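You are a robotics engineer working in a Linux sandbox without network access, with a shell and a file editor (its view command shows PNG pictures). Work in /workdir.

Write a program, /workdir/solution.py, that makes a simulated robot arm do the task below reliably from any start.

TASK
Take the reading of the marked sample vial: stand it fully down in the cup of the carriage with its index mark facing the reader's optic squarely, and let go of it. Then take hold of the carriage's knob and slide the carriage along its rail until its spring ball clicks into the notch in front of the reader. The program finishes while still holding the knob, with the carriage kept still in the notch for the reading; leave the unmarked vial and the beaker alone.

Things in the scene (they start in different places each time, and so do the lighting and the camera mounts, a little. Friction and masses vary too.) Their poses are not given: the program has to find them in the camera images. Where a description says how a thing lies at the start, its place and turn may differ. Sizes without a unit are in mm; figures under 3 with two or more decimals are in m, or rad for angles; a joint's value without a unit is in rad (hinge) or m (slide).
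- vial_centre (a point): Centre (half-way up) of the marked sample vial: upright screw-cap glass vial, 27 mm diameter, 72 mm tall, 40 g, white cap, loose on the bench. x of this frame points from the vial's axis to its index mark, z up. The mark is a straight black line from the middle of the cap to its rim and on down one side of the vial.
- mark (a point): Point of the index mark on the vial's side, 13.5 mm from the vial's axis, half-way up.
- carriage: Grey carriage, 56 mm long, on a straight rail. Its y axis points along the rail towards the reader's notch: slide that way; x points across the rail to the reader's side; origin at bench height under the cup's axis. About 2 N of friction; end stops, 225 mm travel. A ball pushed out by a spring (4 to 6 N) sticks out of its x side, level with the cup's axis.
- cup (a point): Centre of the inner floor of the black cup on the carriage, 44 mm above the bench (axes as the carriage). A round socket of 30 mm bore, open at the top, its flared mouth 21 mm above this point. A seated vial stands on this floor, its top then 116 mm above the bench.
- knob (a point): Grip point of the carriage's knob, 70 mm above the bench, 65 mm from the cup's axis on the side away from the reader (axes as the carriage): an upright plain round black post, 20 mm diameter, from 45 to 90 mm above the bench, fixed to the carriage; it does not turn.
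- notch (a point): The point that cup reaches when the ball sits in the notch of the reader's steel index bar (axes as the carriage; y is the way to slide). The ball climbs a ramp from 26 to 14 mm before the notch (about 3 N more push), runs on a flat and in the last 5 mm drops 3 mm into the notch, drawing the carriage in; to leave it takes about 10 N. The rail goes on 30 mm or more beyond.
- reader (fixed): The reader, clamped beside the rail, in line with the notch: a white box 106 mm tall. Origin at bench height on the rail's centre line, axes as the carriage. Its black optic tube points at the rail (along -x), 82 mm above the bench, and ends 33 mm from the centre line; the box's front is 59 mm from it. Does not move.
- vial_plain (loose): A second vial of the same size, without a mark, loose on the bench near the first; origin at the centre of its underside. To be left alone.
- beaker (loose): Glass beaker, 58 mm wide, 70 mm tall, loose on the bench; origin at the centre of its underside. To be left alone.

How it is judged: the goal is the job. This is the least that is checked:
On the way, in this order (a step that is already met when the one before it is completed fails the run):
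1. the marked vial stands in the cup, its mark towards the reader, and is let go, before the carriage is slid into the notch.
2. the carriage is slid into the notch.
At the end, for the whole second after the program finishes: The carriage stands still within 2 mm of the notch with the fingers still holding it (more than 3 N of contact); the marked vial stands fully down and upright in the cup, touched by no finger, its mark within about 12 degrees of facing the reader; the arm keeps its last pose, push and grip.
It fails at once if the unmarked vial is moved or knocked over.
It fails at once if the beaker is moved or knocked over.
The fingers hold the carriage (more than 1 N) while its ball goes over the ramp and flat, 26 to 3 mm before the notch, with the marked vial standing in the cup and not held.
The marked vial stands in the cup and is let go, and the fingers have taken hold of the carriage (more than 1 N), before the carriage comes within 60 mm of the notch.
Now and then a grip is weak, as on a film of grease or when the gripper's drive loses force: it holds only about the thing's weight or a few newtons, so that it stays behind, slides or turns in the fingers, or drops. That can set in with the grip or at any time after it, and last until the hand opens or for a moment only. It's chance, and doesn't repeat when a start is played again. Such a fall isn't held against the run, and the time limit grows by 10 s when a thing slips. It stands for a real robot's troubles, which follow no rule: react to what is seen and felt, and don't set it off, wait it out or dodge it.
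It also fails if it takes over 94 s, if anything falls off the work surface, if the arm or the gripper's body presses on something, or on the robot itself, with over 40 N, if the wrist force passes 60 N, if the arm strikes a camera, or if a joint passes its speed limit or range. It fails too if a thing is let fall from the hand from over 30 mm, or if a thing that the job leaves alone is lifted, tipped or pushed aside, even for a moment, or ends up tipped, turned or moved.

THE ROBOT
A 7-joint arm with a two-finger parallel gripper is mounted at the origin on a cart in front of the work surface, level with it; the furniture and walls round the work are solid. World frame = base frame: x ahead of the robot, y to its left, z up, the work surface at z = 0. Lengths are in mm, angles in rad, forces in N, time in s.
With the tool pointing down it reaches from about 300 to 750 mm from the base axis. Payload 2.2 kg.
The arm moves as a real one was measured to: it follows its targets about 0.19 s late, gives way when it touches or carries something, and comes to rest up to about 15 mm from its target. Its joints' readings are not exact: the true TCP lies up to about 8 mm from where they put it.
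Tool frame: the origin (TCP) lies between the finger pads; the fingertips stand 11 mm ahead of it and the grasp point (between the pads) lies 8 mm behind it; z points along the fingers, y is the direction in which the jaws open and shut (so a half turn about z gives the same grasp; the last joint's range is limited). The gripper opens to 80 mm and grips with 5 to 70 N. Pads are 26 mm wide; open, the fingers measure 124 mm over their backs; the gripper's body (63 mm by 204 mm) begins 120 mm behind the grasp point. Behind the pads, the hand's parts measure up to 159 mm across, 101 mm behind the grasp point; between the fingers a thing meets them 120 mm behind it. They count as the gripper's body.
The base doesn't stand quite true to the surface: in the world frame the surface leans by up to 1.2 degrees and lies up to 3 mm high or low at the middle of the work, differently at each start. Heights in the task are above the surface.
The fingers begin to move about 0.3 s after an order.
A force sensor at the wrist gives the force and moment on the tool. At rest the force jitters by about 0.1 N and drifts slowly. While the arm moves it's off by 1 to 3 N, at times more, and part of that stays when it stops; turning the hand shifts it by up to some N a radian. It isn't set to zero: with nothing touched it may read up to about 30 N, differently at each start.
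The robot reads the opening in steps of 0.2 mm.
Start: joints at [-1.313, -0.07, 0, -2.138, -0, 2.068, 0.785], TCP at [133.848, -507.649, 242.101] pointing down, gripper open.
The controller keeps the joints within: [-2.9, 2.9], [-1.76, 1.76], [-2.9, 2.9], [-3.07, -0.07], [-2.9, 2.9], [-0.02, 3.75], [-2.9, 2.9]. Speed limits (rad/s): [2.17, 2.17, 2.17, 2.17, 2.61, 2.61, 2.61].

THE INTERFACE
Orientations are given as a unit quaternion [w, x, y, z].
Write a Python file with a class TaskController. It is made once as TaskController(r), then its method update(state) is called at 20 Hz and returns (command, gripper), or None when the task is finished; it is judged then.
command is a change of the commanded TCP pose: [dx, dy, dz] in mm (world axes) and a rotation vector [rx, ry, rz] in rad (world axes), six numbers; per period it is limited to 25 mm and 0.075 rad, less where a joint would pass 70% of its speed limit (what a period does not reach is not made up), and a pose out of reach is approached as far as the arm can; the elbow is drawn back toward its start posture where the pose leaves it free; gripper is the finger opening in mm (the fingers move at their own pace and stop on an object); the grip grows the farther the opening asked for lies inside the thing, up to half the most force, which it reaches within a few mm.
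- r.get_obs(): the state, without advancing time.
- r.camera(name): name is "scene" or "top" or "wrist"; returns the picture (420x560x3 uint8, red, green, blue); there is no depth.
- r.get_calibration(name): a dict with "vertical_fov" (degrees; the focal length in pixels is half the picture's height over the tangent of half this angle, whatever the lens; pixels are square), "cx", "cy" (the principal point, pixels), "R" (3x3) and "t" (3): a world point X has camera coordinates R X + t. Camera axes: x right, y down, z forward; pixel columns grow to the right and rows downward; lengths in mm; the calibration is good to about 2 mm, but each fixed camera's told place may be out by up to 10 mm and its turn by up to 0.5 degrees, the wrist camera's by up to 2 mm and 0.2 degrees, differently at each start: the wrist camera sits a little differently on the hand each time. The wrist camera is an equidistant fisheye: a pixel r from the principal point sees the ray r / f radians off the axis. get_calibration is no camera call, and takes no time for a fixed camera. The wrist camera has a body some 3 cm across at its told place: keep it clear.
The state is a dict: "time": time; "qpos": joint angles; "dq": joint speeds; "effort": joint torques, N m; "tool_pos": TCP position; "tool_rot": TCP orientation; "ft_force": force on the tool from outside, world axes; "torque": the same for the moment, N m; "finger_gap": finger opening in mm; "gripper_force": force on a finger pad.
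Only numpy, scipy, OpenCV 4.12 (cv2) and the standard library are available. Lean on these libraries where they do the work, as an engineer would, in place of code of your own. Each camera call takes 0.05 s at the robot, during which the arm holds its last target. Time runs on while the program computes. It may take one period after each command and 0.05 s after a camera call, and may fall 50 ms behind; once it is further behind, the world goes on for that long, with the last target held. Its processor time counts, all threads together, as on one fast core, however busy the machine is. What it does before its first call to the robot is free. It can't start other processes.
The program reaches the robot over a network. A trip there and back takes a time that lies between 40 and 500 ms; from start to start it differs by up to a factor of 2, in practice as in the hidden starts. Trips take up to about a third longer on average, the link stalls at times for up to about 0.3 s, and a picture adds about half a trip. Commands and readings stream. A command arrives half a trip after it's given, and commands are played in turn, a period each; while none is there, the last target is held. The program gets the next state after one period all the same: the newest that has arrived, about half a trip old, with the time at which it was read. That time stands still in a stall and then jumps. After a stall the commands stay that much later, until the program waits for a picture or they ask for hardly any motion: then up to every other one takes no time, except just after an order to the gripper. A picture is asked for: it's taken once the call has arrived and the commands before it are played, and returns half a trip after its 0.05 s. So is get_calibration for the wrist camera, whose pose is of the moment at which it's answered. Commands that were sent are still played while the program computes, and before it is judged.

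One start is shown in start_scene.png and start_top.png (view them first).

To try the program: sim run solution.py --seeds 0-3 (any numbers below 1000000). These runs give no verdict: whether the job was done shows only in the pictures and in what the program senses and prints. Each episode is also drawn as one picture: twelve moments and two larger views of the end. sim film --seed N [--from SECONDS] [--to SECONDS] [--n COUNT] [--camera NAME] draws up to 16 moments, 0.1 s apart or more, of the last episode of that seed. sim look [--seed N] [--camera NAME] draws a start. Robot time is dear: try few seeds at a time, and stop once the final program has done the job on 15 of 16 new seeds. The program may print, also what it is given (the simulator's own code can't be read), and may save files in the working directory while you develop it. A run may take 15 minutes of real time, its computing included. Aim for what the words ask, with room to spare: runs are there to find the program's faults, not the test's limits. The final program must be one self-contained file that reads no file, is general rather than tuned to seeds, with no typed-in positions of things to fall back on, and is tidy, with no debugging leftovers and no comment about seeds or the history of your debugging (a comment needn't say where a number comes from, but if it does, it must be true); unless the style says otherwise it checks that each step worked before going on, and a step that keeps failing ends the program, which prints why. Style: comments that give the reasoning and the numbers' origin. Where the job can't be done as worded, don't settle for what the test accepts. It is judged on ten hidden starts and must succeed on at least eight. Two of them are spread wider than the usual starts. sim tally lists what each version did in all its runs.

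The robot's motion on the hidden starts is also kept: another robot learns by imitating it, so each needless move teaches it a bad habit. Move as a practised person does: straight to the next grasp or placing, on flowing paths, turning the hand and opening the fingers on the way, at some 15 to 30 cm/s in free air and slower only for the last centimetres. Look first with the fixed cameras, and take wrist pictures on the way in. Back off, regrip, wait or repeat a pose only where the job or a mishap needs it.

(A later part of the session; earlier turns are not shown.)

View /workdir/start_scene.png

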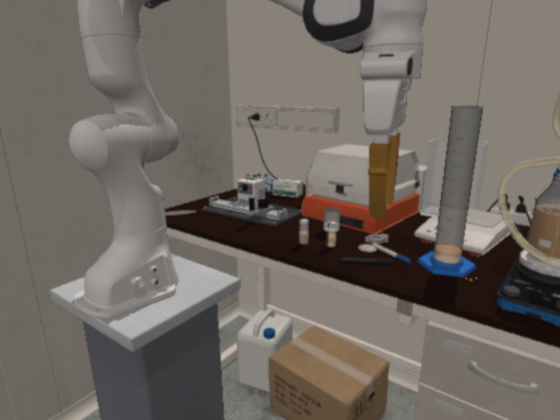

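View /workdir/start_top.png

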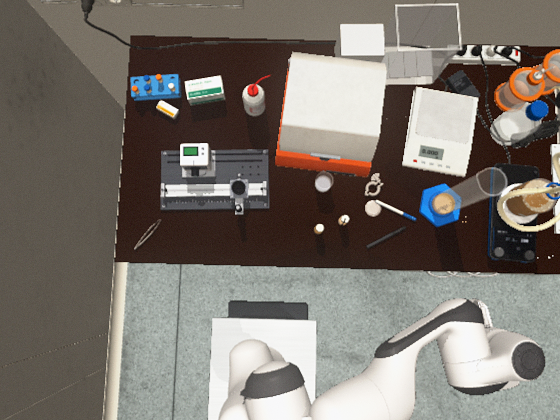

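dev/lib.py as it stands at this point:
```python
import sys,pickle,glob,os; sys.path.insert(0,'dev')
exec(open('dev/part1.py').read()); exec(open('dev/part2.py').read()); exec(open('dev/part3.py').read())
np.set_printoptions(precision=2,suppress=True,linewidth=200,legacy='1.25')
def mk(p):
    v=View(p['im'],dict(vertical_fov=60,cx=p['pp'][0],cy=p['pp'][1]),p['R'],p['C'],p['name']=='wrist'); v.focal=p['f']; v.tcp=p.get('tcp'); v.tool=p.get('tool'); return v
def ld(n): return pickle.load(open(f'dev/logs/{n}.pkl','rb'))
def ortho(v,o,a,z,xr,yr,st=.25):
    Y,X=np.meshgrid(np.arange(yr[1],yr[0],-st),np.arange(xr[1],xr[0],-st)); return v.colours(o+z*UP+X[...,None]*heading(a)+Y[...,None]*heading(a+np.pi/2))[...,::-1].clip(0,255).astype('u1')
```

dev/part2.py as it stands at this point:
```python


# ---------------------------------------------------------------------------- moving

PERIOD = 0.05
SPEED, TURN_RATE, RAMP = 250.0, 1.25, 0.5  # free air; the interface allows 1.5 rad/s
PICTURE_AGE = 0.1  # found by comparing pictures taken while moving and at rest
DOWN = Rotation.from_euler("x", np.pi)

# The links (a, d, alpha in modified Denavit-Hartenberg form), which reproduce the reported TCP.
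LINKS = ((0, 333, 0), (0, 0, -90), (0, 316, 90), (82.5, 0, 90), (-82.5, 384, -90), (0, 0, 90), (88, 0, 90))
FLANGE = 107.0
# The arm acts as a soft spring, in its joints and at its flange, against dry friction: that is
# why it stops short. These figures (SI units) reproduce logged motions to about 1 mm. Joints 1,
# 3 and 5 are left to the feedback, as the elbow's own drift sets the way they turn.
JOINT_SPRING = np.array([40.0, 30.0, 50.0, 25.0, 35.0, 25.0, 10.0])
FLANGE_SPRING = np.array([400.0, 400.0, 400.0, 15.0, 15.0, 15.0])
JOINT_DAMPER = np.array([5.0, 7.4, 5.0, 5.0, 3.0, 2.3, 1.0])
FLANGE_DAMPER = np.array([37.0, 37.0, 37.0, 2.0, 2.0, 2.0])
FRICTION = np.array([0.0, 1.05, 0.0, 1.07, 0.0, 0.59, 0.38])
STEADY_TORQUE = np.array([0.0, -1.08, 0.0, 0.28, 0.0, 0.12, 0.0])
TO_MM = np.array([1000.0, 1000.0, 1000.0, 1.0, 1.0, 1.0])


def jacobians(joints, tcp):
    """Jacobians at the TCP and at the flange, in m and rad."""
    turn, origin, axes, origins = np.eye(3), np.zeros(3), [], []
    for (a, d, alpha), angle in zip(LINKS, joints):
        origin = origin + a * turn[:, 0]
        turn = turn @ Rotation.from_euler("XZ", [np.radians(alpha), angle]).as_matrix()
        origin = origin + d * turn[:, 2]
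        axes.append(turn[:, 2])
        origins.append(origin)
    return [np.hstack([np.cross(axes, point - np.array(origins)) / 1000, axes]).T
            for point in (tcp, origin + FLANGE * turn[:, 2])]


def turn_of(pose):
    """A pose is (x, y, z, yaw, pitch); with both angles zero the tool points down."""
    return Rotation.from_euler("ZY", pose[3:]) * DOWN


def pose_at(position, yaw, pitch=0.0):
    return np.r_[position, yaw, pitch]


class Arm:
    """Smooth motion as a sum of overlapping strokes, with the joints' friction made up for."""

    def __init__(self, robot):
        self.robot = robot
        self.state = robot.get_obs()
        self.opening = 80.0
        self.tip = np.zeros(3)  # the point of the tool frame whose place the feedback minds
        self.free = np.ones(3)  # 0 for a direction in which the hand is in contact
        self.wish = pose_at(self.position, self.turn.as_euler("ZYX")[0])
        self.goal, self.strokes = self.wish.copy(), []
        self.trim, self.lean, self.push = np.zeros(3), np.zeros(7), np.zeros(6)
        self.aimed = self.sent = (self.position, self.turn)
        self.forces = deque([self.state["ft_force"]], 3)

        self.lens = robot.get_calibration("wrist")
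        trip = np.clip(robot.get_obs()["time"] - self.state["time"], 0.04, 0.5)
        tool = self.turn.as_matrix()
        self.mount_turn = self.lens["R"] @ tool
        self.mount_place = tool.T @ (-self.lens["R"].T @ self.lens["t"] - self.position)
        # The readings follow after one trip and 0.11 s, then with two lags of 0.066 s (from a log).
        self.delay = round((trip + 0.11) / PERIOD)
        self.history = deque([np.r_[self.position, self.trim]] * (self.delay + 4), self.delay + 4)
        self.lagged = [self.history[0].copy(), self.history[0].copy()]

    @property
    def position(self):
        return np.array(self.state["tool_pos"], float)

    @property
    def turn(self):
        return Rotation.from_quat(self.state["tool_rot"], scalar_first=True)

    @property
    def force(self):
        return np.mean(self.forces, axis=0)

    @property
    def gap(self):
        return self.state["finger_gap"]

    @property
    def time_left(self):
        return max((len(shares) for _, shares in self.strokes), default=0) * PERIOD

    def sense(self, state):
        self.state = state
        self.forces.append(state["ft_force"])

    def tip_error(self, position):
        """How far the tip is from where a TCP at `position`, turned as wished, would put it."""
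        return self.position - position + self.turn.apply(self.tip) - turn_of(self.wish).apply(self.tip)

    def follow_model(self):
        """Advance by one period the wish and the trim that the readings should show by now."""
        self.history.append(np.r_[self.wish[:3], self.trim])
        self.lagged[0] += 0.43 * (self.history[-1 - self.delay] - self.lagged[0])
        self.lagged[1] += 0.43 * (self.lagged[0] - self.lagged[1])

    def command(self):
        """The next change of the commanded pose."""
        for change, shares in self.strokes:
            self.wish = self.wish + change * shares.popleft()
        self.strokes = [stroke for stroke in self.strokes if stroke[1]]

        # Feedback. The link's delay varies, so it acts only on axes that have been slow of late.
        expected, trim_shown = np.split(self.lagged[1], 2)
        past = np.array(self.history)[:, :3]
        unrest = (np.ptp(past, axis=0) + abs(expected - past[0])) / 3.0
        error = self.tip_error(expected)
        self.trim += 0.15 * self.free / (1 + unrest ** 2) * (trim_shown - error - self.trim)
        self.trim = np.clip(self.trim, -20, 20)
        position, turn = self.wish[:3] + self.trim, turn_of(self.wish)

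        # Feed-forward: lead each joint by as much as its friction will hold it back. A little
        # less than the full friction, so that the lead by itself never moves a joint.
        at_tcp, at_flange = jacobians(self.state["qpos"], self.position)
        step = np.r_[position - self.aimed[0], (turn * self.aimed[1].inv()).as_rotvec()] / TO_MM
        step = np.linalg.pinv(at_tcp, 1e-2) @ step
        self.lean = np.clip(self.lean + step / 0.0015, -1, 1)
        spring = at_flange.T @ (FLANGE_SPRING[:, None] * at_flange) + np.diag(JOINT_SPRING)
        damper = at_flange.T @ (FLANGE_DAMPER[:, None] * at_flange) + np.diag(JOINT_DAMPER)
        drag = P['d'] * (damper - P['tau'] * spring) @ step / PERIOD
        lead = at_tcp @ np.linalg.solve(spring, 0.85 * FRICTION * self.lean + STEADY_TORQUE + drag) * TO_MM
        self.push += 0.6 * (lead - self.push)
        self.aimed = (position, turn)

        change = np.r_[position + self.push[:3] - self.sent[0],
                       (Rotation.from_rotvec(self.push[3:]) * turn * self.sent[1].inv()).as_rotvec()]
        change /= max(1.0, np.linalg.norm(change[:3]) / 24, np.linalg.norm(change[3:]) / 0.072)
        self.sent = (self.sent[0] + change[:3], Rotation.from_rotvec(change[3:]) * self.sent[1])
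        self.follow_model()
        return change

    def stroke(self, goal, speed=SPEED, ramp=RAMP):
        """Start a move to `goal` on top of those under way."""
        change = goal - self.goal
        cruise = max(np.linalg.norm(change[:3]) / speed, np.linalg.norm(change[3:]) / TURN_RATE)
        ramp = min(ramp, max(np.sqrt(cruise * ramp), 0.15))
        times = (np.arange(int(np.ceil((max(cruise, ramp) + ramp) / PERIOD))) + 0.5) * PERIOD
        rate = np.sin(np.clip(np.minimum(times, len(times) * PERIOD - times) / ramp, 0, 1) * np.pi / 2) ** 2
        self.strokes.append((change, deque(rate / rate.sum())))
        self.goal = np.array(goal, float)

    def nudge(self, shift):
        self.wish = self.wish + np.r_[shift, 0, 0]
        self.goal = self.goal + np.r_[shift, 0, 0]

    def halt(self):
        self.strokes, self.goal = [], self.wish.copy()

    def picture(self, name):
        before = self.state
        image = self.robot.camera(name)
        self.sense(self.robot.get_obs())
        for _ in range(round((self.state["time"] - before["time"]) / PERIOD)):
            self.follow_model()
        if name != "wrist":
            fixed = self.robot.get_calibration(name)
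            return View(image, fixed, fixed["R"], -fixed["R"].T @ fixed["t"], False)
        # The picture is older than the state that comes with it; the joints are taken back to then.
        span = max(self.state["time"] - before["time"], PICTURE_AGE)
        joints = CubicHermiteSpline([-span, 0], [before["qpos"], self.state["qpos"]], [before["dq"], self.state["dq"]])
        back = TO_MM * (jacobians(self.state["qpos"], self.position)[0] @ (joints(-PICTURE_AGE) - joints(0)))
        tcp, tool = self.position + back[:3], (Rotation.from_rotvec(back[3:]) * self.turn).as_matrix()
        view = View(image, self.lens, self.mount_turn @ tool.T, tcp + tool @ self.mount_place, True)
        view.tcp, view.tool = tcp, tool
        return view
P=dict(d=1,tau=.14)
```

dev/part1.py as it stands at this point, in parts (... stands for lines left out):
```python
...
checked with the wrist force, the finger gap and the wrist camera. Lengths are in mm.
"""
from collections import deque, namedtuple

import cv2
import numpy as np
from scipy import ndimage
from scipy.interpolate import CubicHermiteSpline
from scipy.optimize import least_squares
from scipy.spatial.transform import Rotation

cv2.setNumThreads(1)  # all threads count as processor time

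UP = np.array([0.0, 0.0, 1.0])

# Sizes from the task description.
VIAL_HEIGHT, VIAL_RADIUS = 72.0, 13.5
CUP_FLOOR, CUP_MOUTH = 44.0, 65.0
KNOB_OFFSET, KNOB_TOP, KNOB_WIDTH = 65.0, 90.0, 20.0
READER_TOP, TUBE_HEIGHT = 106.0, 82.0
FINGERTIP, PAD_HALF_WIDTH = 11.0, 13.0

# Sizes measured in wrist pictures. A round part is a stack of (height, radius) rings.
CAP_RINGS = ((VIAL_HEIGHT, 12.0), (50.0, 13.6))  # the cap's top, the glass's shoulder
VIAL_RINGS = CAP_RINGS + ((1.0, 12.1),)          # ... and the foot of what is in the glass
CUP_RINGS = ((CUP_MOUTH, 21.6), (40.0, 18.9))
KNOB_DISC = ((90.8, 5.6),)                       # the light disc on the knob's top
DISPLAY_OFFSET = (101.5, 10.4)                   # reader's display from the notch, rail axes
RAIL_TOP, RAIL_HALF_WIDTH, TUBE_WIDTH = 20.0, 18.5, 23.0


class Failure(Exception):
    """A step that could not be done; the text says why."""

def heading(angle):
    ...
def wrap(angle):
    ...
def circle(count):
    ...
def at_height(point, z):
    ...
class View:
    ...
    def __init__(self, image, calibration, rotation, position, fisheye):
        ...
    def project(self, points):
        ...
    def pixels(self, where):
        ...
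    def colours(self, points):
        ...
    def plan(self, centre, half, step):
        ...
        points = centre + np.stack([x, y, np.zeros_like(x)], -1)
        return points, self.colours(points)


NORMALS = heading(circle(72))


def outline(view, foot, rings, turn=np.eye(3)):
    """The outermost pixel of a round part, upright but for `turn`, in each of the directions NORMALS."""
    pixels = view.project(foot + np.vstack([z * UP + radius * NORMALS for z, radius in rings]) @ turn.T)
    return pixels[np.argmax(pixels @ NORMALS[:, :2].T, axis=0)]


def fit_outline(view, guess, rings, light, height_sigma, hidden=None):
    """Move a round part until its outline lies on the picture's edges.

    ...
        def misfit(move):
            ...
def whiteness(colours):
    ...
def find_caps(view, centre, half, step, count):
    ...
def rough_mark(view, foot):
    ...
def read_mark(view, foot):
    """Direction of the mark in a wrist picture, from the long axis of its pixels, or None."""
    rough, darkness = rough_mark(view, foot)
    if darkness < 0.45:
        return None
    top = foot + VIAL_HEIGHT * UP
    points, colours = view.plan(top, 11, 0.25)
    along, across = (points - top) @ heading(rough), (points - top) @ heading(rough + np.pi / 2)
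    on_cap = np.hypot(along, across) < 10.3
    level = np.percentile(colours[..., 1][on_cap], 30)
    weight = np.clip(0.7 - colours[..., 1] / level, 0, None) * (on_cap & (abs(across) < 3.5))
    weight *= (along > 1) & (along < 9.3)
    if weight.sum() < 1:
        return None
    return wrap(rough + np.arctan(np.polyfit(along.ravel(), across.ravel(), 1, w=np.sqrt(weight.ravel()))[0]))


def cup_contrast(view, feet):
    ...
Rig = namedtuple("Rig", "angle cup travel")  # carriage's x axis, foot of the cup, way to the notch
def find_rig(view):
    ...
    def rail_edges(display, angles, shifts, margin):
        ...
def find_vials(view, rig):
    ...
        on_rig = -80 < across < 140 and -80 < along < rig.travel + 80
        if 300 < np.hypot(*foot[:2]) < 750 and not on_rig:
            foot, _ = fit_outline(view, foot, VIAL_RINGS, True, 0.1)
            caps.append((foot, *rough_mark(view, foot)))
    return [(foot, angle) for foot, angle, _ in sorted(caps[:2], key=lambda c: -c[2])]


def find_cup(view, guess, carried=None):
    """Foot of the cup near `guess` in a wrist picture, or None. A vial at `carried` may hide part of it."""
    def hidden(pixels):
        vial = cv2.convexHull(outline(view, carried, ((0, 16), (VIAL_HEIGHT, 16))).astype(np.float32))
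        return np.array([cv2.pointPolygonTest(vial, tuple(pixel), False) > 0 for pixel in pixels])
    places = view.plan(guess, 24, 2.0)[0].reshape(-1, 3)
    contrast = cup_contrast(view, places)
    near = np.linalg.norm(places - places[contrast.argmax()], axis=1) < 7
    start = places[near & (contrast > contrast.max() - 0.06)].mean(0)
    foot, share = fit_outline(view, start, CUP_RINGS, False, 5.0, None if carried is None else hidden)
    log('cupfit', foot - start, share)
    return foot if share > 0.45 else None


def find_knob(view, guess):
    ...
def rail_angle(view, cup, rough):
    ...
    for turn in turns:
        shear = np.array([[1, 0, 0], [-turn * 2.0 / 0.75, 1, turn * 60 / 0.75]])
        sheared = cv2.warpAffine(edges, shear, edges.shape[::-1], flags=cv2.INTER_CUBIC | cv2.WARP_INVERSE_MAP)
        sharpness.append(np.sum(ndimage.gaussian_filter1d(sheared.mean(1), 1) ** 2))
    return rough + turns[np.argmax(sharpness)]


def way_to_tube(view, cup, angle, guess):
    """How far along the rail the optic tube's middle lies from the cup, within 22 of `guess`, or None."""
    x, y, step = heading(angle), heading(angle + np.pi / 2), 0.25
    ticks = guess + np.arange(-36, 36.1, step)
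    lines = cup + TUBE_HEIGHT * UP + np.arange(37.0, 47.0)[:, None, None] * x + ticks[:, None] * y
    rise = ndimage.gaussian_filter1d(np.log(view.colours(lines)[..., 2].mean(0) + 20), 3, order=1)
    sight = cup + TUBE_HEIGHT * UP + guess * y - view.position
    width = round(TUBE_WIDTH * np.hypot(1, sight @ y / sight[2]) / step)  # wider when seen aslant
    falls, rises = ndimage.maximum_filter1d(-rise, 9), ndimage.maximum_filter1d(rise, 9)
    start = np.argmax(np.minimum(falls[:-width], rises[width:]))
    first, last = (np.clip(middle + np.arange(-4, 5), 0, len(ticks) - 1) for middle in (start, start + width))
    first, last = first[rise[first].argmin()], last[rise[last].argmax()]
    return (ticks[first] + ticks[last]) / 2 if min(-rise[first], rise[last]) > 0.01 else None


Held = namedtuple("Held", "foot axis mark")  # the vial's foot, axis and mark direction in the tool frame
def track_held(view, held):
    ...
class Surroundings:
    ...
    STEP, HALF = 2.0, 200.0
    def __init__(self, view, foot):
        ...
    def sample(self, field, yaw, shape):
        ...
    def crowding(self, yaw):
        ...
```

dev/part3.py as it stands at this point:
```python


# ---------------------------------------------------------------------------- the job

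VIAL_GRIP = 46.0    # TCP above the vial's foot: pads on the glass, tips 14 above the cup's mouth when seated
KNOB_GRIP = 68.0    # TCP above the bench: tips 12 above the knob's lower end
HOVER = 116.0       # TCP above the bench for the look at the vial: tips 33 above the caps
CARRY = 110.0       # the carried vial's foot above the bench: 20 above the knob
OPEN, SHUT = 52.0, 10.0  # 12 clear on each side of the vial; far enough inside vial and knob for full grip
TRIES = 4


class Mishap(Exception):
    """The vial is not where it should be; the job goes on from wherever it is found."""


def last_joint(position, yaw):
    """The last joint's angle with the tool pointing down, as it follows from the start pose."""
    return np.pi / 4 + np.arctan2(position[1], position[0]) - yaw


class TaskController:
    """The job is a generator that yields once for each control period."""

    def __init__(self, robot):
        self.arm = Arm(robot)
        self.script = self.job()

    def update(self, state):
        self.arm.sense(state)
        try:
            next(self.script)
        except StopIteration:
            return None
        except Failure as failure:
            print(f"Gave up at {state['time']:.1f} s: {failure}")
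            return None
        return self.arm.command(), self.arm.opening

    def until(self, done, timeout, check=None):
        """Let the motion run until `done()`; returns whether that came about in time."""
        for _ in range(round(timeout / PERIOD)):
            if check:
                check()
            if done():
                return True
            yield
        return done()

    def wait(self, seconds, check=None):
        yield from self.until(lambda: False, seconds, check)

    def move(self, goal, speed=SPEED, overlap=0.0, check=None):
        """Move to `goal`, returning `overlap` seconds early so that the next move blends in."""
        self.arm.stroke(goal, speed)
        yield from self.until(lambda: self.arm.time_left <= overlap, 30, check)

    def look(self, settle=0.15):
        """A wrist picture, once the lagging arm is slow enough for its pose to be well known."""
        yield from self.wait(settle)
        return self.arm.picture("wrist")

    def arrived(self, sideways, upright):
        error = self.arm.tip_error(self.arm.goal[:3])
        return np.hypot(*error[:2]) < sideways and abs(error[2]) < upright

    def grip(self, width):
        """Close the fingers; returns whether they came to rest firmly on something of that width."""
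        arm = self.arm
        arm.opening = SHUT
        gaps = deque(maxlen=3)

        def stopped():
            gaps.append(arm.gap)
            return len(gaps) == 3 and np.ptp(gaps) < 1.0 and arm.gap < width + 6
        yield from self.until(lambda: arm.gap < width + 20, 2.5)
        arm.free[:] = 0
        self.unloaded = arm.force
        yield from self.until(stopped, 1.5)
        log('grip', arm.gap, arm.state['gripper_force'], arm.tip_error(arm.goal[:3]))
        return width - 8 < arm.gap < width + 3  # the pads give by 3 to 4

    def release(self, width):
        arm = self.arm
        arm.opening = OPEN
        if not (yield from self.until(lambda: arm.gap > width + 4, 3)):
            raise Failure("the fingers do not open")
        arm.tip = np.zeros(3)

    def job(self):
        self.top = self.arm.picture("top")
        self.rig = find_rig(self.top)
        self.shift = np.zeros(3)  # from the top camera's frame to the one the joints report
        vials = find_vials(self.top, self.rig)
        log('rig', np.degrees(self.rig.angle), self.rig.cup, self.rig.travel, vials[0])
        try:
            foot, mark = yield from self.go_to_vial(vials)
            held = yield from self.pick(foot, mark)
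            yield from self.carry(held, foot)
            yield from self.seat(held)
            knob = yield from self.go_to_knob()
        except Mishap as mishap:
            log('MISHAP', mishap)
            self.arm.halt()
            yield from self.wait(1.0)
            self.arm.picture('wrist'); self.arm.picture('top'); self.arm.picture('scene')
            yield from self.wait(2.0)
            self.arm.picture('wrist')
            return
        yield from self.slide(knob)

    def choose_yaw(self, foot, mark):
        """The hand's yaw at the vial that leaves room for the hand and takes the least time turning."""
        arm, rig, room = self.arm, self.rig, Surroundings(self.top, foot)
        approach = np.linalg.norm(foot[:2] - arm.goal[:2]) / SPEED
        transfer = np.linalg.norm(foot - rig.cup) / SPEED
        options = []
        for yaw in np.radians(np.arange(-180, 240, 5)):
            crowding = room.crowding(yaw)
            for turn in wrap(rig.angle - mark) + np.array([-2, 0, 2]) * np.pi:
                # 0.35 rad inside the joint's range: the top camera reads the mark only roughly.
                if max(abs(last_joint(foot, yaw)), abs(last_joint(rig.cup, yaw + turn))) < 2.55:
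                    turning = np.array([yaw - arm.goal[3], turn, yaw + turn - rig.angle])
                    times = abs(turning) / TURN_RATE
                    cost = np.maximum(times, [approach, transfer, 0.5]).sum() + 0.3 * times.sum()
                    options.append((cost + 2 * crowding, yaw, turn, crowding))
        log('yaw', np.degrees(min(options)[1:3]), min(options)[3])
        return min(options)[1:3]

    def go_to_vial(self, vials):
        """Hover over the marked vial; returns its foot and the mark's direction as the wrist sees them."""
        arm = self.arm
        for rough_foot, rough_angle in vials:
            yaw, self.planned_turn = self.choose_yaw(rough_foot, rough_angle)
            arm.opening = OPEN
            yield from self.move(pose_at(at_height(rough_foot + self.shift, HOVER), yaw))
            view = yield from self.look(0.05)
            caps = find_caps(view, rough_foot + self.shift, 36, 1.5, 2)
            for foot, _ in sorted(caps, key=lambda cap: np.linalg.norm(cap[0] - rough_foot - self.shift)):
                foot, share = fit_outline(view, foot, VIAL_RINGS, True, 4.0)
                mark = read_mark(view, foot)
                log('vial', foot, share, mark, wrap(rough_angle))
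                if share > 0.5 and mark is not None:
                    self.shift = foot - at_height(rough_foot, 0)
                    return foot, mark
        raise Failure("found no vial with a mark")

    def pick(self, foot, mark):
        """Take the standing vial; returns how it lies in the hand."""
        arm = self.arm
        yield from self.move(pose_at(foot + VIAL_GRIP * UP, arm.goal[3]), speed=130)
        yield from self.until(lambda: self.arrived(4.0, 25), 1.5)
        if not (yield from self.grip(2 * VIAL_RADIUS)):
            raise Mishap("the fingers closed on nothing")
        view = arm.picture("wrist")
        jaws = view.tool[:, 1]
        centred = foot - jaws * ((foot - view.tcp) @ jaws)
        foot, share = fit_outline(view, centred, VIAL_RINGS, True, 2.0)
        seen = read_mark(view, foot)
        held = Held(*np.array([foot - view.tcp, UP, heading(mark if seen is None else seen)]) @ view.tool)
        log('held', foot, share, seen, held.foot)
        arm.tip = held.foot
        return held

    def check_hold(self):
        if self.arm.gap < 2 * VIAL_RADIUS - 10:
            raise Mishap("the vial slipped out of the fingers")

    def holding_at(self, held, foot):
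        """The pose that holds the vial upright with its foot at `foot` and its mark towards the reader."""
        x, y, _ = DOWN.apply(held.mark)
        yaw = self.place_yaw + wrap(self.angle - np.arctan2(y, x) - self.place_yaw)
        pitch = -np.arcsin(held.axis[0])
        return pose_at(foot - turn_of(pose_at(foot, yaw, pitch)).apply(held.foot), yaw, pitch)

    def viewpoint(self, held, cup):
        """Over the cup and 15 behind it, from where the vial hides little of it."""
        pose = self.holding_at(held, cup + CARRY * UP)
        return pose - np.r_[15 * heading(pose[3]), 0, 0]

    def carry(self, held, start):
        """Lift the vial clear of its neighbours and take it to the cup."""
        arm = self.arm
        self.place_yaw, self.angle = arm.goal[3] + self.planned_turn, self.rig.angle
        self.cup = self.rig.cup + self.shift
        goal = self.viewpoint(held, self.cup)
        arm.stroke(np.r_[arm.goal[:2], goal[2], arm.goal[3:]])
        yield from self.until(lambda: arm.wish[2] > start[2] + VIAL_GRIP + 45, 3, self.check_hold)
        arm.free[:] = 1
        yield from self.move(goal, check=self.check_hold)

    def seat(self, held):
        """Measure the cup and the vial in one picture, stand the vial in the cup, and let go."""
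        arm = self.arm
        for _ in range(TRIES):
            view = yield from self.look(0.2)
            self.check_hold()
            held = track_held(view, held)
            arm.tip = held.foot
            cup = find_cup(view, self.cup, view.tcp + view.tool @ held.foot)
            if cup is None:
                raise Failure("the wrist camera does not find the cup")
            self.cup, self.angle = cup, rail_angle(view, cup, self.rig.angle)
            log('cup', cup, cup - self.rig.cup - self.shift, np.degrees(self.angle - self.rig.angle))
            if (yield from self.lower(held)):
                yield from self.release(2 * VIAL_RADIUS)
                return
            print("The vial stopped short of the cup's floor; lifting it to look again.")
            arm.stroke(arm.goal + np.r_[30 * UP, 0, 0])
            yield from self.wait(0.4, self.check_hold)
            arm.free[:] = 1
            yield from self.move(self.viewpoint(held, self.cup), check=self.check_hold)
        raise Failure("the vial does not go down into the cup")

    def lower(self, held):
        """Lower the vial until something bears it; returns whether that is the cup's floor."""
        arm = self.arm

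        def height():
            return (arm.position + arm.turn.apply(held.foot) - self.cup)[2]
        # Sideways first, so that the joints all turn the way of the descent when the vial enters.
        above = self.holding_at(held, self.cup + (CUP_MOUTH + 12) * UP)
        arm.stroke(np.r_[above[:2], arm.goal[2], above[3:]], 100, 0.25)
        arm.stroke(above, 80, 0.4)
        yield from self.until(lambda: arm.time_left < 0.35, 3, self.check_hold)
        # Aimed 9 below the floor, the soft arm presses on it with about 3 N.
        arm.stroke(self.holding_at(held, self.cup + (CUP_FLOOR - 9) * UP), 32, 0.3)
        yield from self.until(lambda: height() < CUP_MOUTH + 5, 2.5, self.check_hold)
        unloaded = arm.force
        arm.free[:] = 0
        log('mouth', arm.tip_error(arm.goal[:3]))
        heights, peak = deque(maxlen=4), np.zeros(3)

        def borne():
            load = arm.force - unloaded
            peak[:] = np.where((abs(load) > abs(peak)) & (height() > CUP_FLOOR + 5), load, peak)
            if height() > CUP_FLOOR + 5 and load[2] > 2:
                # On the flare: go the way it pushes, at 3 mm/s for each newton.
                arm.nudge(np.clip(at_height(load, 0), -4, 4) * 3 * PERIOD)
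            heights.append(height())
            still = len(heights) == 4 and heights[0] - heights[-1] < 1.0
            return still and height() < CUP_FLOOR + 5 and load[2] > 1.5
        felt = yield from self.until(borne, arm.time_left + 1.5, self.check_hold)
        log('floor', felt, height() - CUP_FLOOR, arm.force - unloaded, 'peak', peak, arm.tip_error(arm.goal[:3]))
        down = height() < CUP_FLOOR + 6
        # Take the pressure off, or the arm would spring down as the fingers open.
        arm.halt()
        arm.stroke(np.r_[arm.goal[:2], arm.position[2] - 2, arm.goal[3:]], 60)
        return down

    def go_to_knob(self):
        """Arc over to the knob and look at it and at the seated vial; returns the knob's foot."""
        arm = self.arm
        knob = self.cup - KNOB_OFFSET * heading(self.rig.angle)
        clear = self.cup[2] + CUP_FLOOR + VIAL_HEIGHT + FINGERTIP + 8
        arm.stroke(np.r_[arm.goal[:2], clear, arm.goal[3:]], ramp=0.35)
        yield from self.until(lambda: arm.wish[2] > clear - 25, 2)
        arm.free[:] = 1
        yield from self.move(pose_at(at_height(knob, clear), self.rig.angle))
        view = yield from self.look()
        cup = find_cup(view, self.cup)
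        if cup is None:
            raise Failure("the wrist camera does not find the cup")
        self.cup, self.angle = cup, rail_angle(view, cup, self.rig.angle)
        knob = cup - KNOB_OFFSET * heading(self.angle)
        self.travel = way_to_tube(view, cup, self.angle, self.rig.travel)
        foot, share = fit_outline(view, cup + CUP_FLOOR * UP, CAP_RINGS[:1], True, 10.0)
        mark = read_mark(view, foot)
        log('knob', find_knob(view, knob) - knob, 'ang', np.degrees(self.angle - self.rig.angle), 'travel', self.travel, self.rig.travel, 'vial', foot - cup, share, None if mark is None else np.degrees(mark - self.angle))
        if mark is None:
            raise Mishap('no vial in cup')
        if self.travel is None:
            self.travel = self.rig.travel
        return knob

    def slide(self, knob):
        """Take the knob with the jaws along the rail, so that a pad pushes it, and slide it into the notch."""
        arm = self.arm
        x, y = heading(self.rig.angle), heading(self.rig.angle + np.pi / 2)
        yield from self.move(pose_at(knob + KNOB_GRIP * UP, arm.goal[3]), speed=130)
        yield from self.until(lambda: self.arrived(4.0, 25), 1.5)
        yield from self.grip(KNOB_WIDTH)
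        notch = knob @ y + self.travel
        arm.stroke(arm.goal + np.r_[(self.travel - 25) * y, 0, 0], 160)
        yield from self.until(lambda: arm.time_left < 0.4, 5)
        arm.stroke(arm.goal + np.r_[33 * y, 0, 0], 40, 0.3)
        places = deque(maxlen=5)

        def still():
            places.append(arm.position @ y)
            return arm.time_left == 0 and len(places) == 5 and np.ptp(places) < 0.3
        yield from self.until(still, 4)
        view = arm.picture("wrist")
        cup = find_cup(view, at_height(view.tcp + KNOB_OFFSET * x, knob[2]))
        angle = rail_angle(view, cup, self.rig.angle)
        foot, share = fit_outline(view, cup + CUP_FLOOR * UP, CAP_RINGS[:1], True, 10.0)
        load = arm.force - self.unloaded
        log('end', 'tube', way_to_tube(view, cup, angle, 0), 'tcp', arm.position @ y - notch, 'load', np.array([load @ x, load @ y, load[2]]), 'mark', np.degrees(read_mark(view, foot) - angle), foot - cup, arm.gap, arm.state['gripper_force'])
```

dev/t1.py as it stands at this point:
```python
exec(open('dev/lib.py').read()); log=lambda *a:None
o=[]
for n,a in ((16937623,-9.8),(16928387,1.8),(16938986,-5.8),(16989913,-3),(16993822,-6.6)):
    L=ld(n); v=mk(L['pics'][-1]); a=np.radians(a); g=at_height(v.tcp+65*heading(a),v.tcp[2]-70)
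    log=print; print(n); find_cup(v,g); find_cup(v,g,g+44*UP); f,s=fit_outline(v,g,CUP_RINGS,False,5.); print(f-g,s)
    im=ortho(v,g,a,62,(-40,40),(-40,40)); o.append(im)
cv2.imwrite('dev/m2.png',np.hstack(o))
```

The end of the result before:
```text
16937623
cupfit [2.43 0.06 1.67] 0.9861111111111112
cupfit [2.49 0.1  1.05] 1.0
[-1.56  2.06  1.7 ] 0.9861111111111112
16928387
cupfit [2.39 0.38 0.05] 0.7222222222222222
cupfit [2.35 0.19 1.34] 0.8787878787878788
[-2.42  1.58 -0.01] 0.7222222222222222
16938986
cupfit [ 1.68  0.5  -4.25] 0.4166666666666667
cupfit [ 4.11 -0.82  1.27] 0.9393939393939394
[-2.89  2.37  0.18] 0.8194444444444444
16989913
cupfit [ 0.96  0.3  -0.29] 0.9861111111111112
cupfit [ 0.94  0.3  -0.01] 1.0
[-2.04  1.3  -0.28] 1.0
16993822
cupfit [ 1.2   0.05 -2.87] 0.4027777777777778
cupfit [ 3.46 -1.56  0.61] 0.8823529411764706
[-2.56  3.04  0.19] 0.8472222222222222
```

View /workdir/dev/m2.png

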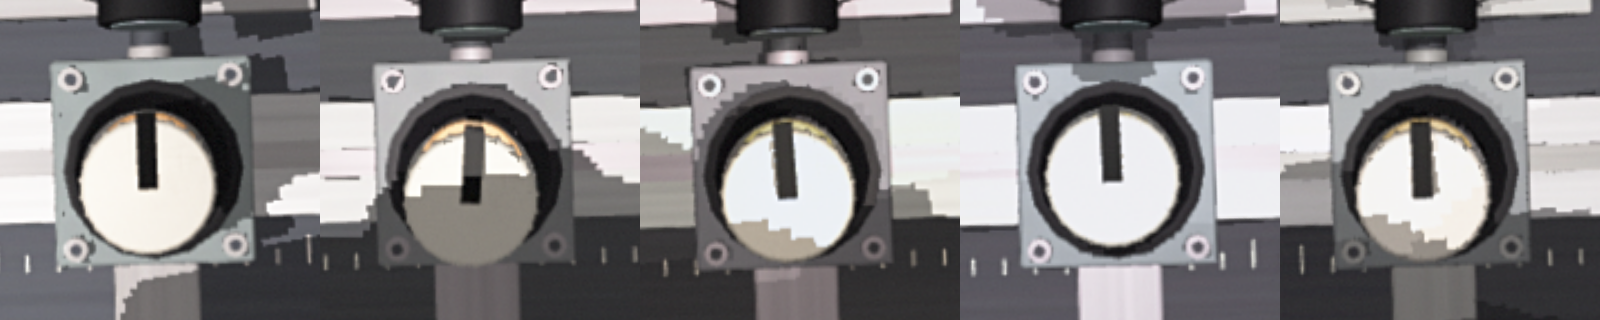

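```bash
cd /workdir; python3 - <<'E'
s=open('dev/part2.py').read()
s=s.replace("P['d'] * (damper - P['tau'] * spring)","(damper - 0.14 * spring)").replace("P=dict(d=1,tau=.14)\n","")
s=s.replace('''        # Feed-forward: lead each joint by as much as its friction will hold it back. A little
        # less than the full friction, so that the lead by itself never moves a joint.
''','''        # Feed-forward: lead each joint by as much as its friction will hold it back (85 %, so that
        # the lead by itself moves nothing), and give all joints the same 0.14 s of viscous lag,
        # so that a straight move stays straight.
''')
s=s.replace('''        self.forces = deque([self.state["ft_force"]], 3)
''','''        self.trail = deque([self.state], 12)
''').replace('''        return np.mean(self.forces, axis=0)
''','''        return np.mean([state["ft_force"] for state in list(self.trail)[-3:]], axis=0)
''').replace('''        self.forces.append(state["ft_force"])
''','''        if state["time"] > self.trail[-1]["time"]:  # a stalled link repeats its last state
            self.trail.append(state)

    def steady(self, key, seconds, tolerance):
        """Whether a reading has kept within `tolerance` over the last `seconds` of the robot's time."""
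        times = np.array([state["time"] for state in self.trail])
        first = np.searchsorted(times, times[-1] - seconds + 0.02) - 1
        return first >= 0 and np.max(np.ptp([state[key] for state in self.trail][first:], axis=0)) < tolerance
''').replace('''    @property
    def time_left''','''    @property
    def firm(self):
        return self.state["gripper_force"] > 15  # a sound grip reads 35 N

    @property
    def time_left''')
open('dev/part2.py','w').write(s)

s=open('dev/part1.py').read()
s=s.replace("((VIAL_HEIGHT, 12.0), (50.0, 13.6))","((VIAL_HEIGHT, 11.8), (50.0, 13.5))").replace("(1.0, 12.1)","(1.0, 11.9)")
s=s.replace('''KNOB_DISC = ((90.8, 5.6),)                       # the light disc on the knob's top
''','').replace("KNOB_OFFSET, KNOB_TOP, KNOB_WIDTH = 65.0, 90.0, 20.0","KNOB_OFFSET, KNOB_WIDTH = 65.0, 20.0")
s=s.replace('''def outline(view, foot, rings, turn=np.eye(3)):
    """The outermost pixel of a round part, upright but for `turn`, in each of the directions NORMALS."""
    pixels = view.project(foot + np.vstack([z * UP + radius * NORMALS for z, radius in rings]) @ turn.T)
''','''def outline(view, foot, rings):
    """The outermost pixel of an upright round part in each of the directions NORMALS."""
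    pixels = view.project(foot + np.vstack([z * UP + radius * NORMALS for z, radius in rings]))
''')
a=s.index("    on_cap = np.hypot"); b=s.index("    if weight.sum() < 1")
s=s[:a]+'''    grey = colours[..., 1]
    level = cv2.morphologyEx(grey, cv2.MORPH_CLOSE, np.ones((19, 19), np.uint8))  # the cap without the line
    weight = np.clip(0.8 - grey / (level + 1), 0, 0.35) * (abs(across) < 3.5) * (along > 1) * (along < 9.3)
'''+s[b:]
s=s.replace("    if weight.sum() < 1:","    if weight.sum() < 20:")
a=s.index('def find_cup'); b=s.index('def way_to_tube')
s=s[:a]+'''def find_cup(view, guess, vial):
    """Foot of the cup near `guess` in a wrist picture, or None. A vial at `vial` may hide part of it."""
    shape = cv2.convexHull(outline(view, vial, ((0, 15.5), (VIAL_HEIGHT, 15.5))).astype(np.float32))

    def hidden(pixels):
        return np.array([cv2.pointPolygonTest(shape, tuple(pixel), False) > 0 for pixel in pixels])
    places = view.plan(guess, 24, 2.0)[0].reshape(-1, 3)
    contrast = cup_contrast(view, places)
    near = np.linalg.norm(places - places[contrast.argmax()], axis=1) < 7
    foot, share = fit_outline(view, places[near & (contrast > contrast.max() - 0.06)].mean(0),
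                              CUP_RINGS, False, 5.0, hidden)
    if share < 0.8:
        foot, share = max([(foot, share)] + [fit_outline(view, start, CUP_RINGS, False, 5.0, hidden)
                                             for start in (guess, at_height(foot, guess[2]))], key=lambda fit: fit[1])
    log('cupfit', share)
    return foot if share > 0.5 else None


def rail_angle(view, cup, rough):
    """The carriage's x axis in a wrist picture, where it lies a degree or two from the top camera's.

    Averaged along their true directions, the rig's many straight edges stay sharp.
    """
    step, ticks = 0.8, np.arange(-112, 113) * 0.8
    colours = view.colours(cup + RAIL_TOP * UP + ticks[:, None, None] * heading(rough)
                           + ticks[:, None] * heading(rough + np.pi / 2))
    grey = np.log(colours[..., 2] + 20)
    # The rig is colourless; the fingers, the bench and the void beyond the picture are left out.
    rig = ndimage.minimum_filter(colours[..., 2] > 0.7 * colours[..., 0] + 5, 7)
    turns, sharpness = np.radians(np.arange(-5, 5.01, 0.5)), []
    edges = [(np.gradient(grey, axis=0) * rig, -1), (np.ascontiguousarray((np.gradient(grey, axis=1) * rig).T), 1)]
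    for turn in turns:
        sheared = [cv2.warpAffine(edge, np.array([[1, 0, 0], [sign * turn, 1, -sign * turn * ticks[-1] / step]]),
                                  edge.shape, flags=cv2.WARP_INVERSE_MAP | cv2.INTER_LINEAR) for edge, sign in edges]
        sharpness.append(np.sum(ndimage.gaussian_filter1d(np.mean(sheared, 2), 1) ** 2))
    fine = np.linspace(turns[0], turns[-1], 101)
    return rough + fine[CubicSpline(turns, sharpness)(fine).argmax()]


'''+s[b:]
s=s.replace("import CubicHermiteSpline","import CubicHermiteSpline, CubicSpline")
open('dev/part1.py','w').write(s)

s=open('dev/part3.py').read()
a=s.index('class Mishap'); b=s.index('def last_joint')
s=s[:a]+'''class Mishap(Exception):
    """The vial is not where it should be; `remedy` is the generator that gets it into the cup."""

    def __init__(self, what, remedy):
        super().__init__(what)
        self.remedy = remedy


'''+s[b:]
a=s.index('    def move(self'); b=s.index('    def choose_yaw')
s=s[:a]+'''    def move(self, goal, speed=SPEED, check=None):
        self.arm.stroke(goal, speed)
        yield from self.until(lambda: self.arm.time_left == 0, 30, check)

    def rise_and_move(self, goal, clear, check=None):
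        """Go straight up, and curve over to `goal` as the TCP passes the height `clear`."""
        arm = self.arm
        arm.stroke(np.r_[arm.goal[:2], goal[2], arm.goal[3:]], ramp=0.4)
        yield from self.until(lambda: arm.wish[2] > clear, 3, check)
        arm.free[:] = 1
        yield from self.move(goal, check=check)

    def descend(self, goal, speed, check=None):
        """Come down on `goal` from above; returns as the move runs out, once the tip is over it.

        The sideways part goes first, so that the joints all turn the way of the descent at its end.
        Height feedback would turn them back again, which shifts the hand sideways by some mm.
        """
        arm = self.arm
        arm.free[2] = 0
        arm.stroke(np.r_[goal[:2], arm.goal[2], goal[3:]], 120, 0.25)
        yield from self.until(lambda: arm.time_left < 0.33, 3, check)
        arm.stroke(goal, speed, 0.4)
        yield from self.until(lambda: arm.time_left < 0.23, 3, check)
        yield from self.until(lambda: np.hypot(*arm.tip_error(goal[:3])[:2]) < 2.5, 1.5, check)

    def look(self, settle=0.15, check=None):
        """A wrist picture, once the lagging arm is slow enough for its pose to be well known."""
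        yield from self.wait(settle, check)
        return self.arm.picture("wrist")

    def grip(self, width):
        """Close the fingers; returns whether they came to rest on something of that width."""
        arm = self.arm
        arm.opening = SHUT
        yield from self.until(lambda: arm.gap < width + 20, 2.5)
        arm.free[:] = 0
        yield from self.until(lambda: arm.gap < width + 3 and arm.steady("finger_gap", 0.05, 1.0), 2)
        log('grip', arm.gap, arm.state['gripper_force'], arm.tip_error(arm.goal[:3]))
        return width - 8 < arm.gap < width + 3  # the pads give by 3 to 4

    def release(self, width):
        arm = self.arm
        arm.opening = OPEN
        if not (yield from self.until(lambda: arm.gap > width + 6, 3)):
            raise Failure("the fingers do not open")
        arm.tip = np.zeros(3)

    def job(self):
        self.start_pose = self.arm.goal.copy()
        self.top = self.arm.picture("top")
        self.rig = find_rig(self.top)
        self.shift = np.zeros(3)  # from the top camera's frame to the one the joints report
        self.cup = None           # the cup's foot, once the wrist camera has seen it
        log('rig', np.degrees(self.rig.angle), self.rig.cup, self.rig.travel)
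        loading = self.fetch(find_vials(self.top, self.rig))
        for _ in range(TRIES + 2):
            try:
                yield from loading
                knob, way = yield from self.go_to_knob()
                break
            except Mishap as mishap:
                print(f"At {self.arm.state['time']:.1f} s: {mishap}.")
                loading = mishap.remedy
        else:
            raise Failure("the vial keeps going astray")
        yield from self.slide(knob, way)

    # ------------------------------------------------------------------------ the vial

'''+s[b:]
a=s.index('    def go_to_vial')
s=s[:a]+'''    def fetch(self, vials):
        """Go to the marked one of the vials that the top camera has seen, and load it."""
        arm = self.arm
        for rough_foot, rough_angle in vials:
            yaw, turn = self.choose_yaw(rough_foot, rough_angle)
            arm.opening = OPEN
            expected = rough_foot + self.shift
            yield from self.move(pose_at(expected + HOVER * UP, yaw))
            view = yield from self.look(0.05)
            caps = [foot for foot, _ in find_caps(view, expected, 36, 1.5, 2)]
            for foot in sorted(caps, key=lambda foot: np.linalg.norm(foot - expected)):
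                foot, share = fit_outline(view, foot, VIAL_RINGS, True, 4.0)
                mark = read_mark(view, foot)
                log('vial', foot, foot - expected, share, mark, wrap(rough_angle))
                if share > 0.5 and mark is not None:
                    if not self.shift.any():
                        self.shift = foot - rough_foot
                    return (yield from self.load(foot, mark, yaw, turn, VIAL_RINGS))
        raise Mishap("no marked vial stands where it was expected", self.search())

    def load(self, foot, mark, yaw, turn, rings):
        """Take the standing vial with the hand at `yaw` and stand it in the cup, turned by about `turn`."""
        arm = self.arm
        self.taken_from, self.place_yaw, self.angle = (foot, mark), yaw + turn, self.rig.angle
        yield from self.descend(pose_at(foot + VIAL_GRIP * UP, yaw), 130)
        held = yield from self.take(foot, mark, rings)
        cup = self.rig.cup + self.shift if self.cup is None else self.cup
        # The way across begins once the fingertips are above the other vial's cap.
        yield from self.rise_and_move(self.viewpoint(held, cup), foot[2] + VIAL_GRIP + 50, self.check_lift)
        yield from self.seat(held, cup)

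    def take(self, foot, mark, rings):
        """Grip the vial between the fingers; returns how it lies in the hand."""
        arm = self.arm
        for _ in range(TRIES):
            if not (yield from self.grip(2 * VIAL_RADIUS)):
                raise Mishap("the fingers closed on nothing", self.after_slip())
            view = arm.picture("wrist")
            if arm.firm:
                break
            print("The grip on the vial is weak; taking it afresh.")
            yield from self.release(2 * VIAL_RADIUS)
        else:
            raise Failure("the grip on the vial stays weak")
        jaws = view.tool[:, 1]
        centred = foot - jaws * ((foot - view.tcp) @ jaws)  # closing jaws push it to their middle
        foot, share = fit_outline(view, centred, rings, True, 2.0)
        foot = foot if share > 0.5 else centred
        seen = read_mark(view, foot)
        held = Held(*np.array([foot - view.tcp, UP, heading(mark if seen is None else seen)]) @ view.tool)
        log('held', foot - centred, share, seen, held.foot)
        arm.tip = held.foot
        return held

    def check_hold(self):
        if self.arm.gap < 2 * VIAL_RADIUS - 10:
            raise Mishap("the vial slipped out of the fingers", self.after_slip())

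    def check_lift(self):
        self.check_hold()
        if not self.arm.firm and np.hypot(*(self.arm.wish[:3] - self.taken_from[0])[:2]) < 25:
            raise Mishap("the grip gave way while lifting", self.put_back())

    def holding_at(self, held, foot):
        """The pose that holds the vial upright with its foot at `foot` and its mark towards the reader."""
        x, y, _ = DOWN.apply(held.mark)
        yaw = self.place_yaw + wrap(self.angle - np.arctan2(y, x) - self.place_yaw)
        pitch = -np.arcsin(held.axis[0])
        return pose_at(foot - turn_of(pose_at(foot, yaw, pitch)).apply(held.foot), yaw, pitch)

    def viewpoint(self, held, cup):
        """Over the cup and 12 behind it, from where the vial hides little of it."""
        pose = self.holding_at(held, cup + CARRY * UP)
        return pose - np.r_[12 * heading(pose[3]), 0, 0]

    def seat(self, held, cup):
        """Measure the cup and the vial in one picture, stand the vial in the cup, and let go."""
        arm = self.arm
        for _ in range(TRIES):
            view = yield from self.look(0.2, self.check_hold)
            self.check_hold()
            held = track_held(view, held)
            arm.tip = held.foot
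            seen = find_cup(view, cup, view.tcp + view.tool @ held.foot)
            if seen is None:
                print("The cup is hard to make out; looking from farther back.")
                yield from self.move(arm.goal + np.r_[8 * UP - 12 * heading(arm.goal[3]), 0, 0], check=self.check_hold)
                continue
            log('cup', seen, seen - cup, np.degrees(rail_angle(view, seen, self.rig.angle) - self.rig.angle))
            self.cup = cup = seen
            self.angle = rail_angle(view, cup, self.rig.angle)
            if (yield from self.lower(held)):
                return (yield from self.release(2 * VIAL_RADIUS))
            print("The vial stopped short of the cup's floor; lifting it to look again.")
            goal = self.viewpoint(held, cup)
            yield from self.rise_and_move(goal, goal[2] - 20, self.check_hold)
        raise Failure("the vial could not be brought down into the cup")

    def lower(self, held):
        """Lower the vial until something bears it; returns whether that is the cup's floor."""
        arm = self.arm

        def height():
            return (arm.position + arm.turn.apply(held.foot) - self.cup)[2]
        yield from self.descend(self.holding_at(held, self.cup + (CUP_MOUTH + 9) * UP), 70, self.check_hold)
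        # Aimed 8 below the floor, the soft arm presses on it with some 4 N.
        arm.stroke(self.holding_at(held, self.cup + (CUP_FLOOR - 8) * UP), 35, 0.3)
        yield from self.until(lambda: height() < CUP_MOUTH + 6, 2.5, self.check_hold)
        unloaded = arm.force
        peak = np.zeros(3); first = [1]

        def borne():
            load = arm.force - unloaded
            peak[:] = np.where((abs(load) > abs(peak)) & (height() > CUP_FLOOR + 5), load, peak)
            if height() < CUP_MOUTH - 2 and first: first.pop(); log('mouth', arm.tip_error(arm.goal[:3]))
            if height() < CUP_MOUTH - 2 or load[2] > 2:
                arm.free[:] = 0
            if height() > CUP_FLOOR + 5 and load[2] > 2:
                # On the flare: go the way it pushes, at 3 mm/s for each newton.
                arm.nudge(np.clip(at_height(load, 0), -4, 4) * 3 * PERIOD)
            return height() < CUP_FLOOR + 5 and load[2] > 1.5 and arm.steady("tool_pos", 0.1, 1.2)
        felt = yield from self.until(borne, arm.time_left + 1.5, self.check_hold)
        log('floor', felt, height() - CUP_FLOOR, arm.force - unloaded, 'peak', peak, arm.tip_error(arm.goal[:3]))
        # Take the pressure off, or the arm would spring down as the fingers open.
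        arm.halt()
        arm.stroke(np.r_[arm.goal[:2], arm.position[2] - 2, arm.goal[3:]], 60)
        return height() < CUP_FLOOR + 6

    # ------------------------------------------------------------------------ mishaps

    def put_back(self):
        """A vial that hangs in a weak grip is stood back where it was, not carried on."""
        arm = self.arm
        foot, _ = self.taken_from
        arm.halt()
        yield from self.until(lambda: arm.steady("tool_pos", 0.2, 3.0) and arm.position[2] > arm.goal[2] - 10, 1.5)
        if arm.gap > 2 * VIAL_RADIUS - 10:
            unloaded = arm.force
            arm.stroke(np.r_[foot + VIAL_GRIP * UP, arm.goal[3:]], 60)
            yield from self.until(lambda: (arm.force - unloaded)[2] > 4 or arm.gap < 2 * VIAL_RADIUS - 10,
                                  arm.time_left + 0.5)
        yield from self.after_slip()

    def after_slip(self):
        """Look for the vial first where the hand lost it: at its old place, or in the cup."""
        arm = self.arm
        foot, mark = self.taken_from
        lost_at = arm.position
        arm.halt()
        arm.stroke(np.r_[arm.goal[:2], max(arm.goal[2], lost_at[2]), arm.goal[3], 0.0])
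        yield from self.release(2 * VIAL_RADIUS)
        if self.cup is not None and np.hypot(*(lost_at - self.cup)[:2]) < 25:
            return
        arm.free[:] = 1
        yield from self.move(np.r_[arm.goal[:2], max(arm.goal[2], foot[2] + HOVER), arm.goal[3:]])
        if np.hypot(*(lost_at - foot)[:2]) < 25:
            yield from self.fetch([(foot - self.shift, mark)])
        else:
            yield from self.search()

    def search(self):
        """Clear the top camera's view and look for the vial anew."""
        arm = self.arm
        yield from self.rise_and_move(self.start_pose, HOVER + 30)
        yield from self.wait(0.3)
        view = arm.picture("top")
        arm.picture('scene')
        raise Failure("search")

    # ------------------------------------------------------------------------ the carriage

    def look_at_carriage(self, view, guess, way):
        """(knob's foot, way to the notch or None, vial's foot, mark's angle from the reader's or None)."""
        cup = find_cup(view, guess, guess + CUP_FLOOR * UP)
        if cup is None:
            raise Failure("the wrist camera does not find the cup")
        self.cup, self.angle = cup, rail_angle(view, cup, self.rig.angle)
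        foot, share = fit_outline(view, cup + CUP_FLOOR * UP, CAP_RINGS[:1], True, 1.0)
        mark = read_mark(view, foot) if share > 0.3 else None
        log('carriage', cup - guess, np.degrees(self.angle - self.rig.angle), 'way', way_to_tube(view, cup, self.angle, way), way, foot - cup, share, None if mark is None else np.degrees(wrap(mark - self.angle)))
        return (cup - KNOB_OFFSET * heading(self.angle), way_to_tube(view, cup, self.angle, way),
                foot, None if mark is None else wrap(mark - self.angle))

    def go_to_knob(self):
        """Arc over to the knob, checking the vial on the way; returns the knob's foot and its way to the notch."""
        arm = self.arm
        clear = CUP_FLOOR + VIAL_HEIGHT + FINGERTIP + 8
        hover = self.cup - KNOB_OFFSET * heading(self.rig.angle) + clear * UP
        yield from self.rise_and_move(pose_at(hover, self.rig.angle), hover[2] - 15)
        view = yield from self.look()
        knob, way, foot, mark = self.look_at_carriage(view, self.cup, self.rig.travel)
        if mark is None:
            raise Mishap("the vial is not in the cup", self.search())
        # The bore leaves a seated vial 1.5 of play; the job allows the mark about 12 degrees.
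        if np.hypot(*(foot - self.cup)[:2]) > 4.5 or abs(mark) > np.radians(7):
            raise Mishap("the vial does not stand right in the cup", self.reseat(foot, mark))
        return knob, way if way is not None and abs(way - self.rig.travel) < 15 else self.rig.travel

    def reseat(self, foot, mark):
        yaw = self.rig.angle + mark / 2
        yield from self.move(pose_at(at_height(foot, self.arm.goal[2]), yaw))
        yield from self.load(foot, self.angle + mark, yaw, -mark, CAP_RINGS[:1])

    def slide(self, knob, way):
        """Take the knob with the jaws along the rail, so that a pad pushes it, and slide it into the notch."""
        arm = self.arm
        x, y = heading(self.rig.angle), heading(self.rig.angle + np.pi / 2)
        yield from self.descend(pose_at(knob + KNOB_GRIP * UP, arm.goal[3]), 130)
        for _ in range(TRIES + 2):
            if arm.opening != SHUT and not (yield from self.grip(KNOB_WIDTH)):
                raise Failure("the fingers closed beside the knob")
            start = arm.position @ y
            u = arm.force
            if arm.firm:
                yield from self.push(way, y)
            expected = way - (arm.position @ y - start)
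            log('load', (arm.force - u) @ x, (arm.force - u) @ y, (arm.force - u)[2], arm.gap, arm.state['gripper_force'])
            view = arm.picture("wrist")
            lag = max(arm.gap - KNOB_WIDTH, 0) / 2  # jaws that were forced open trail the knob
            guess = at_height(view.tcp, knob[2]) + KNOB_OFFSET * x - lag * y
            knob, way, _, mark = self.look_at_carriage(view, guess, expected + lag)
            way = expected + lag if way is None else way
            if abs(way) < 1.3 and arm.firm:
                if mark is None or abs(mark) > np.radians(12):
                    raise Failure("the carriage is in the notch, but the mark does not face the reader")
                print(f"In the notch ({way:+.1f} mm), mark {np.degrees(mark):+.1f} degrees from the reader.")
                return
            if not arm.firm:
                print("The grip on the knob is weak; taking it afresh.")
                if 3 < way < 30:  # the knob is not to be let go with the ball on the ramp or the flat
                    back = 36 - way
                    yield from self.move(np.r_[arm.goal[:3] - (arm.goal[:3] - knob) @ y * y - (back + lag + 4) * y,
                                               arm.goal[3:]], 80)
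                    yield from self.wait(0.5)
                    knob, way = knob - back * y, way + back
                arm.stroke(np.r_[arm.goal[:3] - (arm.goal[:3] - knob) @ y * y, arm.goal[3:]], 80)
                yield from self.release(KNOB_WIDTH + 10)
                yield from self.until(lambda: arm.time_left == 0, 2)
        raise Failure("the carriage does not settle in the notch")

    def push(self, way, y):
        """Slide the carriage by `way` and wait until it stands; stops early if the grip gives way."""
        arm = self.arm
        # The soft arm (about 0.5 N/mm) is aimed 7 past the notch: enough to carry the ball over the
        # flat and hold it against the notch's far side, at a third of the 10 N that would leave it.
        end = arm.position @ y + way + (7 if way > -1.3 else -7)

        def along(place):
            return arm.goal + np.r_[(place - arm.goal[:3] @ y) * y, 0, 0]
        if way > 40:
            arm.stroke(along(end - 30), 170)
            yield from self.until(lambda: arm.time_left < 0.4 or not arm.firm, 5)
        if arm.firm:
            arm.stroke(along(end), 40, 0.3)
            yield from self.until(lambda: arm.time_left == 0 or not arm.firm, 5)
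        arm.halt()
        yield from self.wait(arm.delay * PERIOD + 0.15)
        yield from self.until(lambda: arm.steady("tool_pos", 0.2, 0.4), 2)
'''
open('dev/part3.py','w').write(s)
E
cat > dev/t1.py <<'E'
exec(open('dev/lib.py').read()); log=lambda *a:None
import time
for n,a,c in ((16937623,-9.8,[502,52,1]),(16928387,1.8,[542,176,1.3]),(16938986,-5.8,[522.7,144.7,2.6]),(16989913,-3,[528,66,5.8]),(16993822,-6.6,[530,106,6])):
    L=ld(n); V=[mk(p) for p in L['pics']]; a=np.radians(a); c=np.array(c,float); o=[]
    for v,g in zip(V[3:],(c,c,at_height(V[5].tcp+65*heading(a),c[2]))):
        t=time.time(); cup=find_cup(v,g,g+44*UP if v is not V[3] else v.tcp-48*UP); b=rail_angle(v,cup,a); f=fit_outline(v,cup+44*UP,CAP_RINGS[:1],True,1.)[0]; m=read_mark(v,f) if v is not V[3] else None
        o+=['%.1f'%np.degrees(b-a),m and '%.1f'%np.degrees(m-b),'%.2fs |'%(time.time()-t)]
    print(n,*o)
E
python3 dev/t1.py
```

```text
16937623 2.2 None 0.17s | 1.4 0.1 0.12s | 1.7 0.1 0.11s |
16928387 1.3 None 0.09s | 1.3 -4.5 0.11s | 1.5 -6.1 0.17s |
16938986 0.1 None 0.11s | 2.0 2.9 0.10s | 2.2 2.4 0.10s |
16989913 1.4 None 0.11s | 1.3 1.1 0.10s | 1.6 1.1 0.10s |
16993822 1.2 None 0.10s | 1.7 -2.0 0.12s | 1.8 1.7 0.18s |
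```

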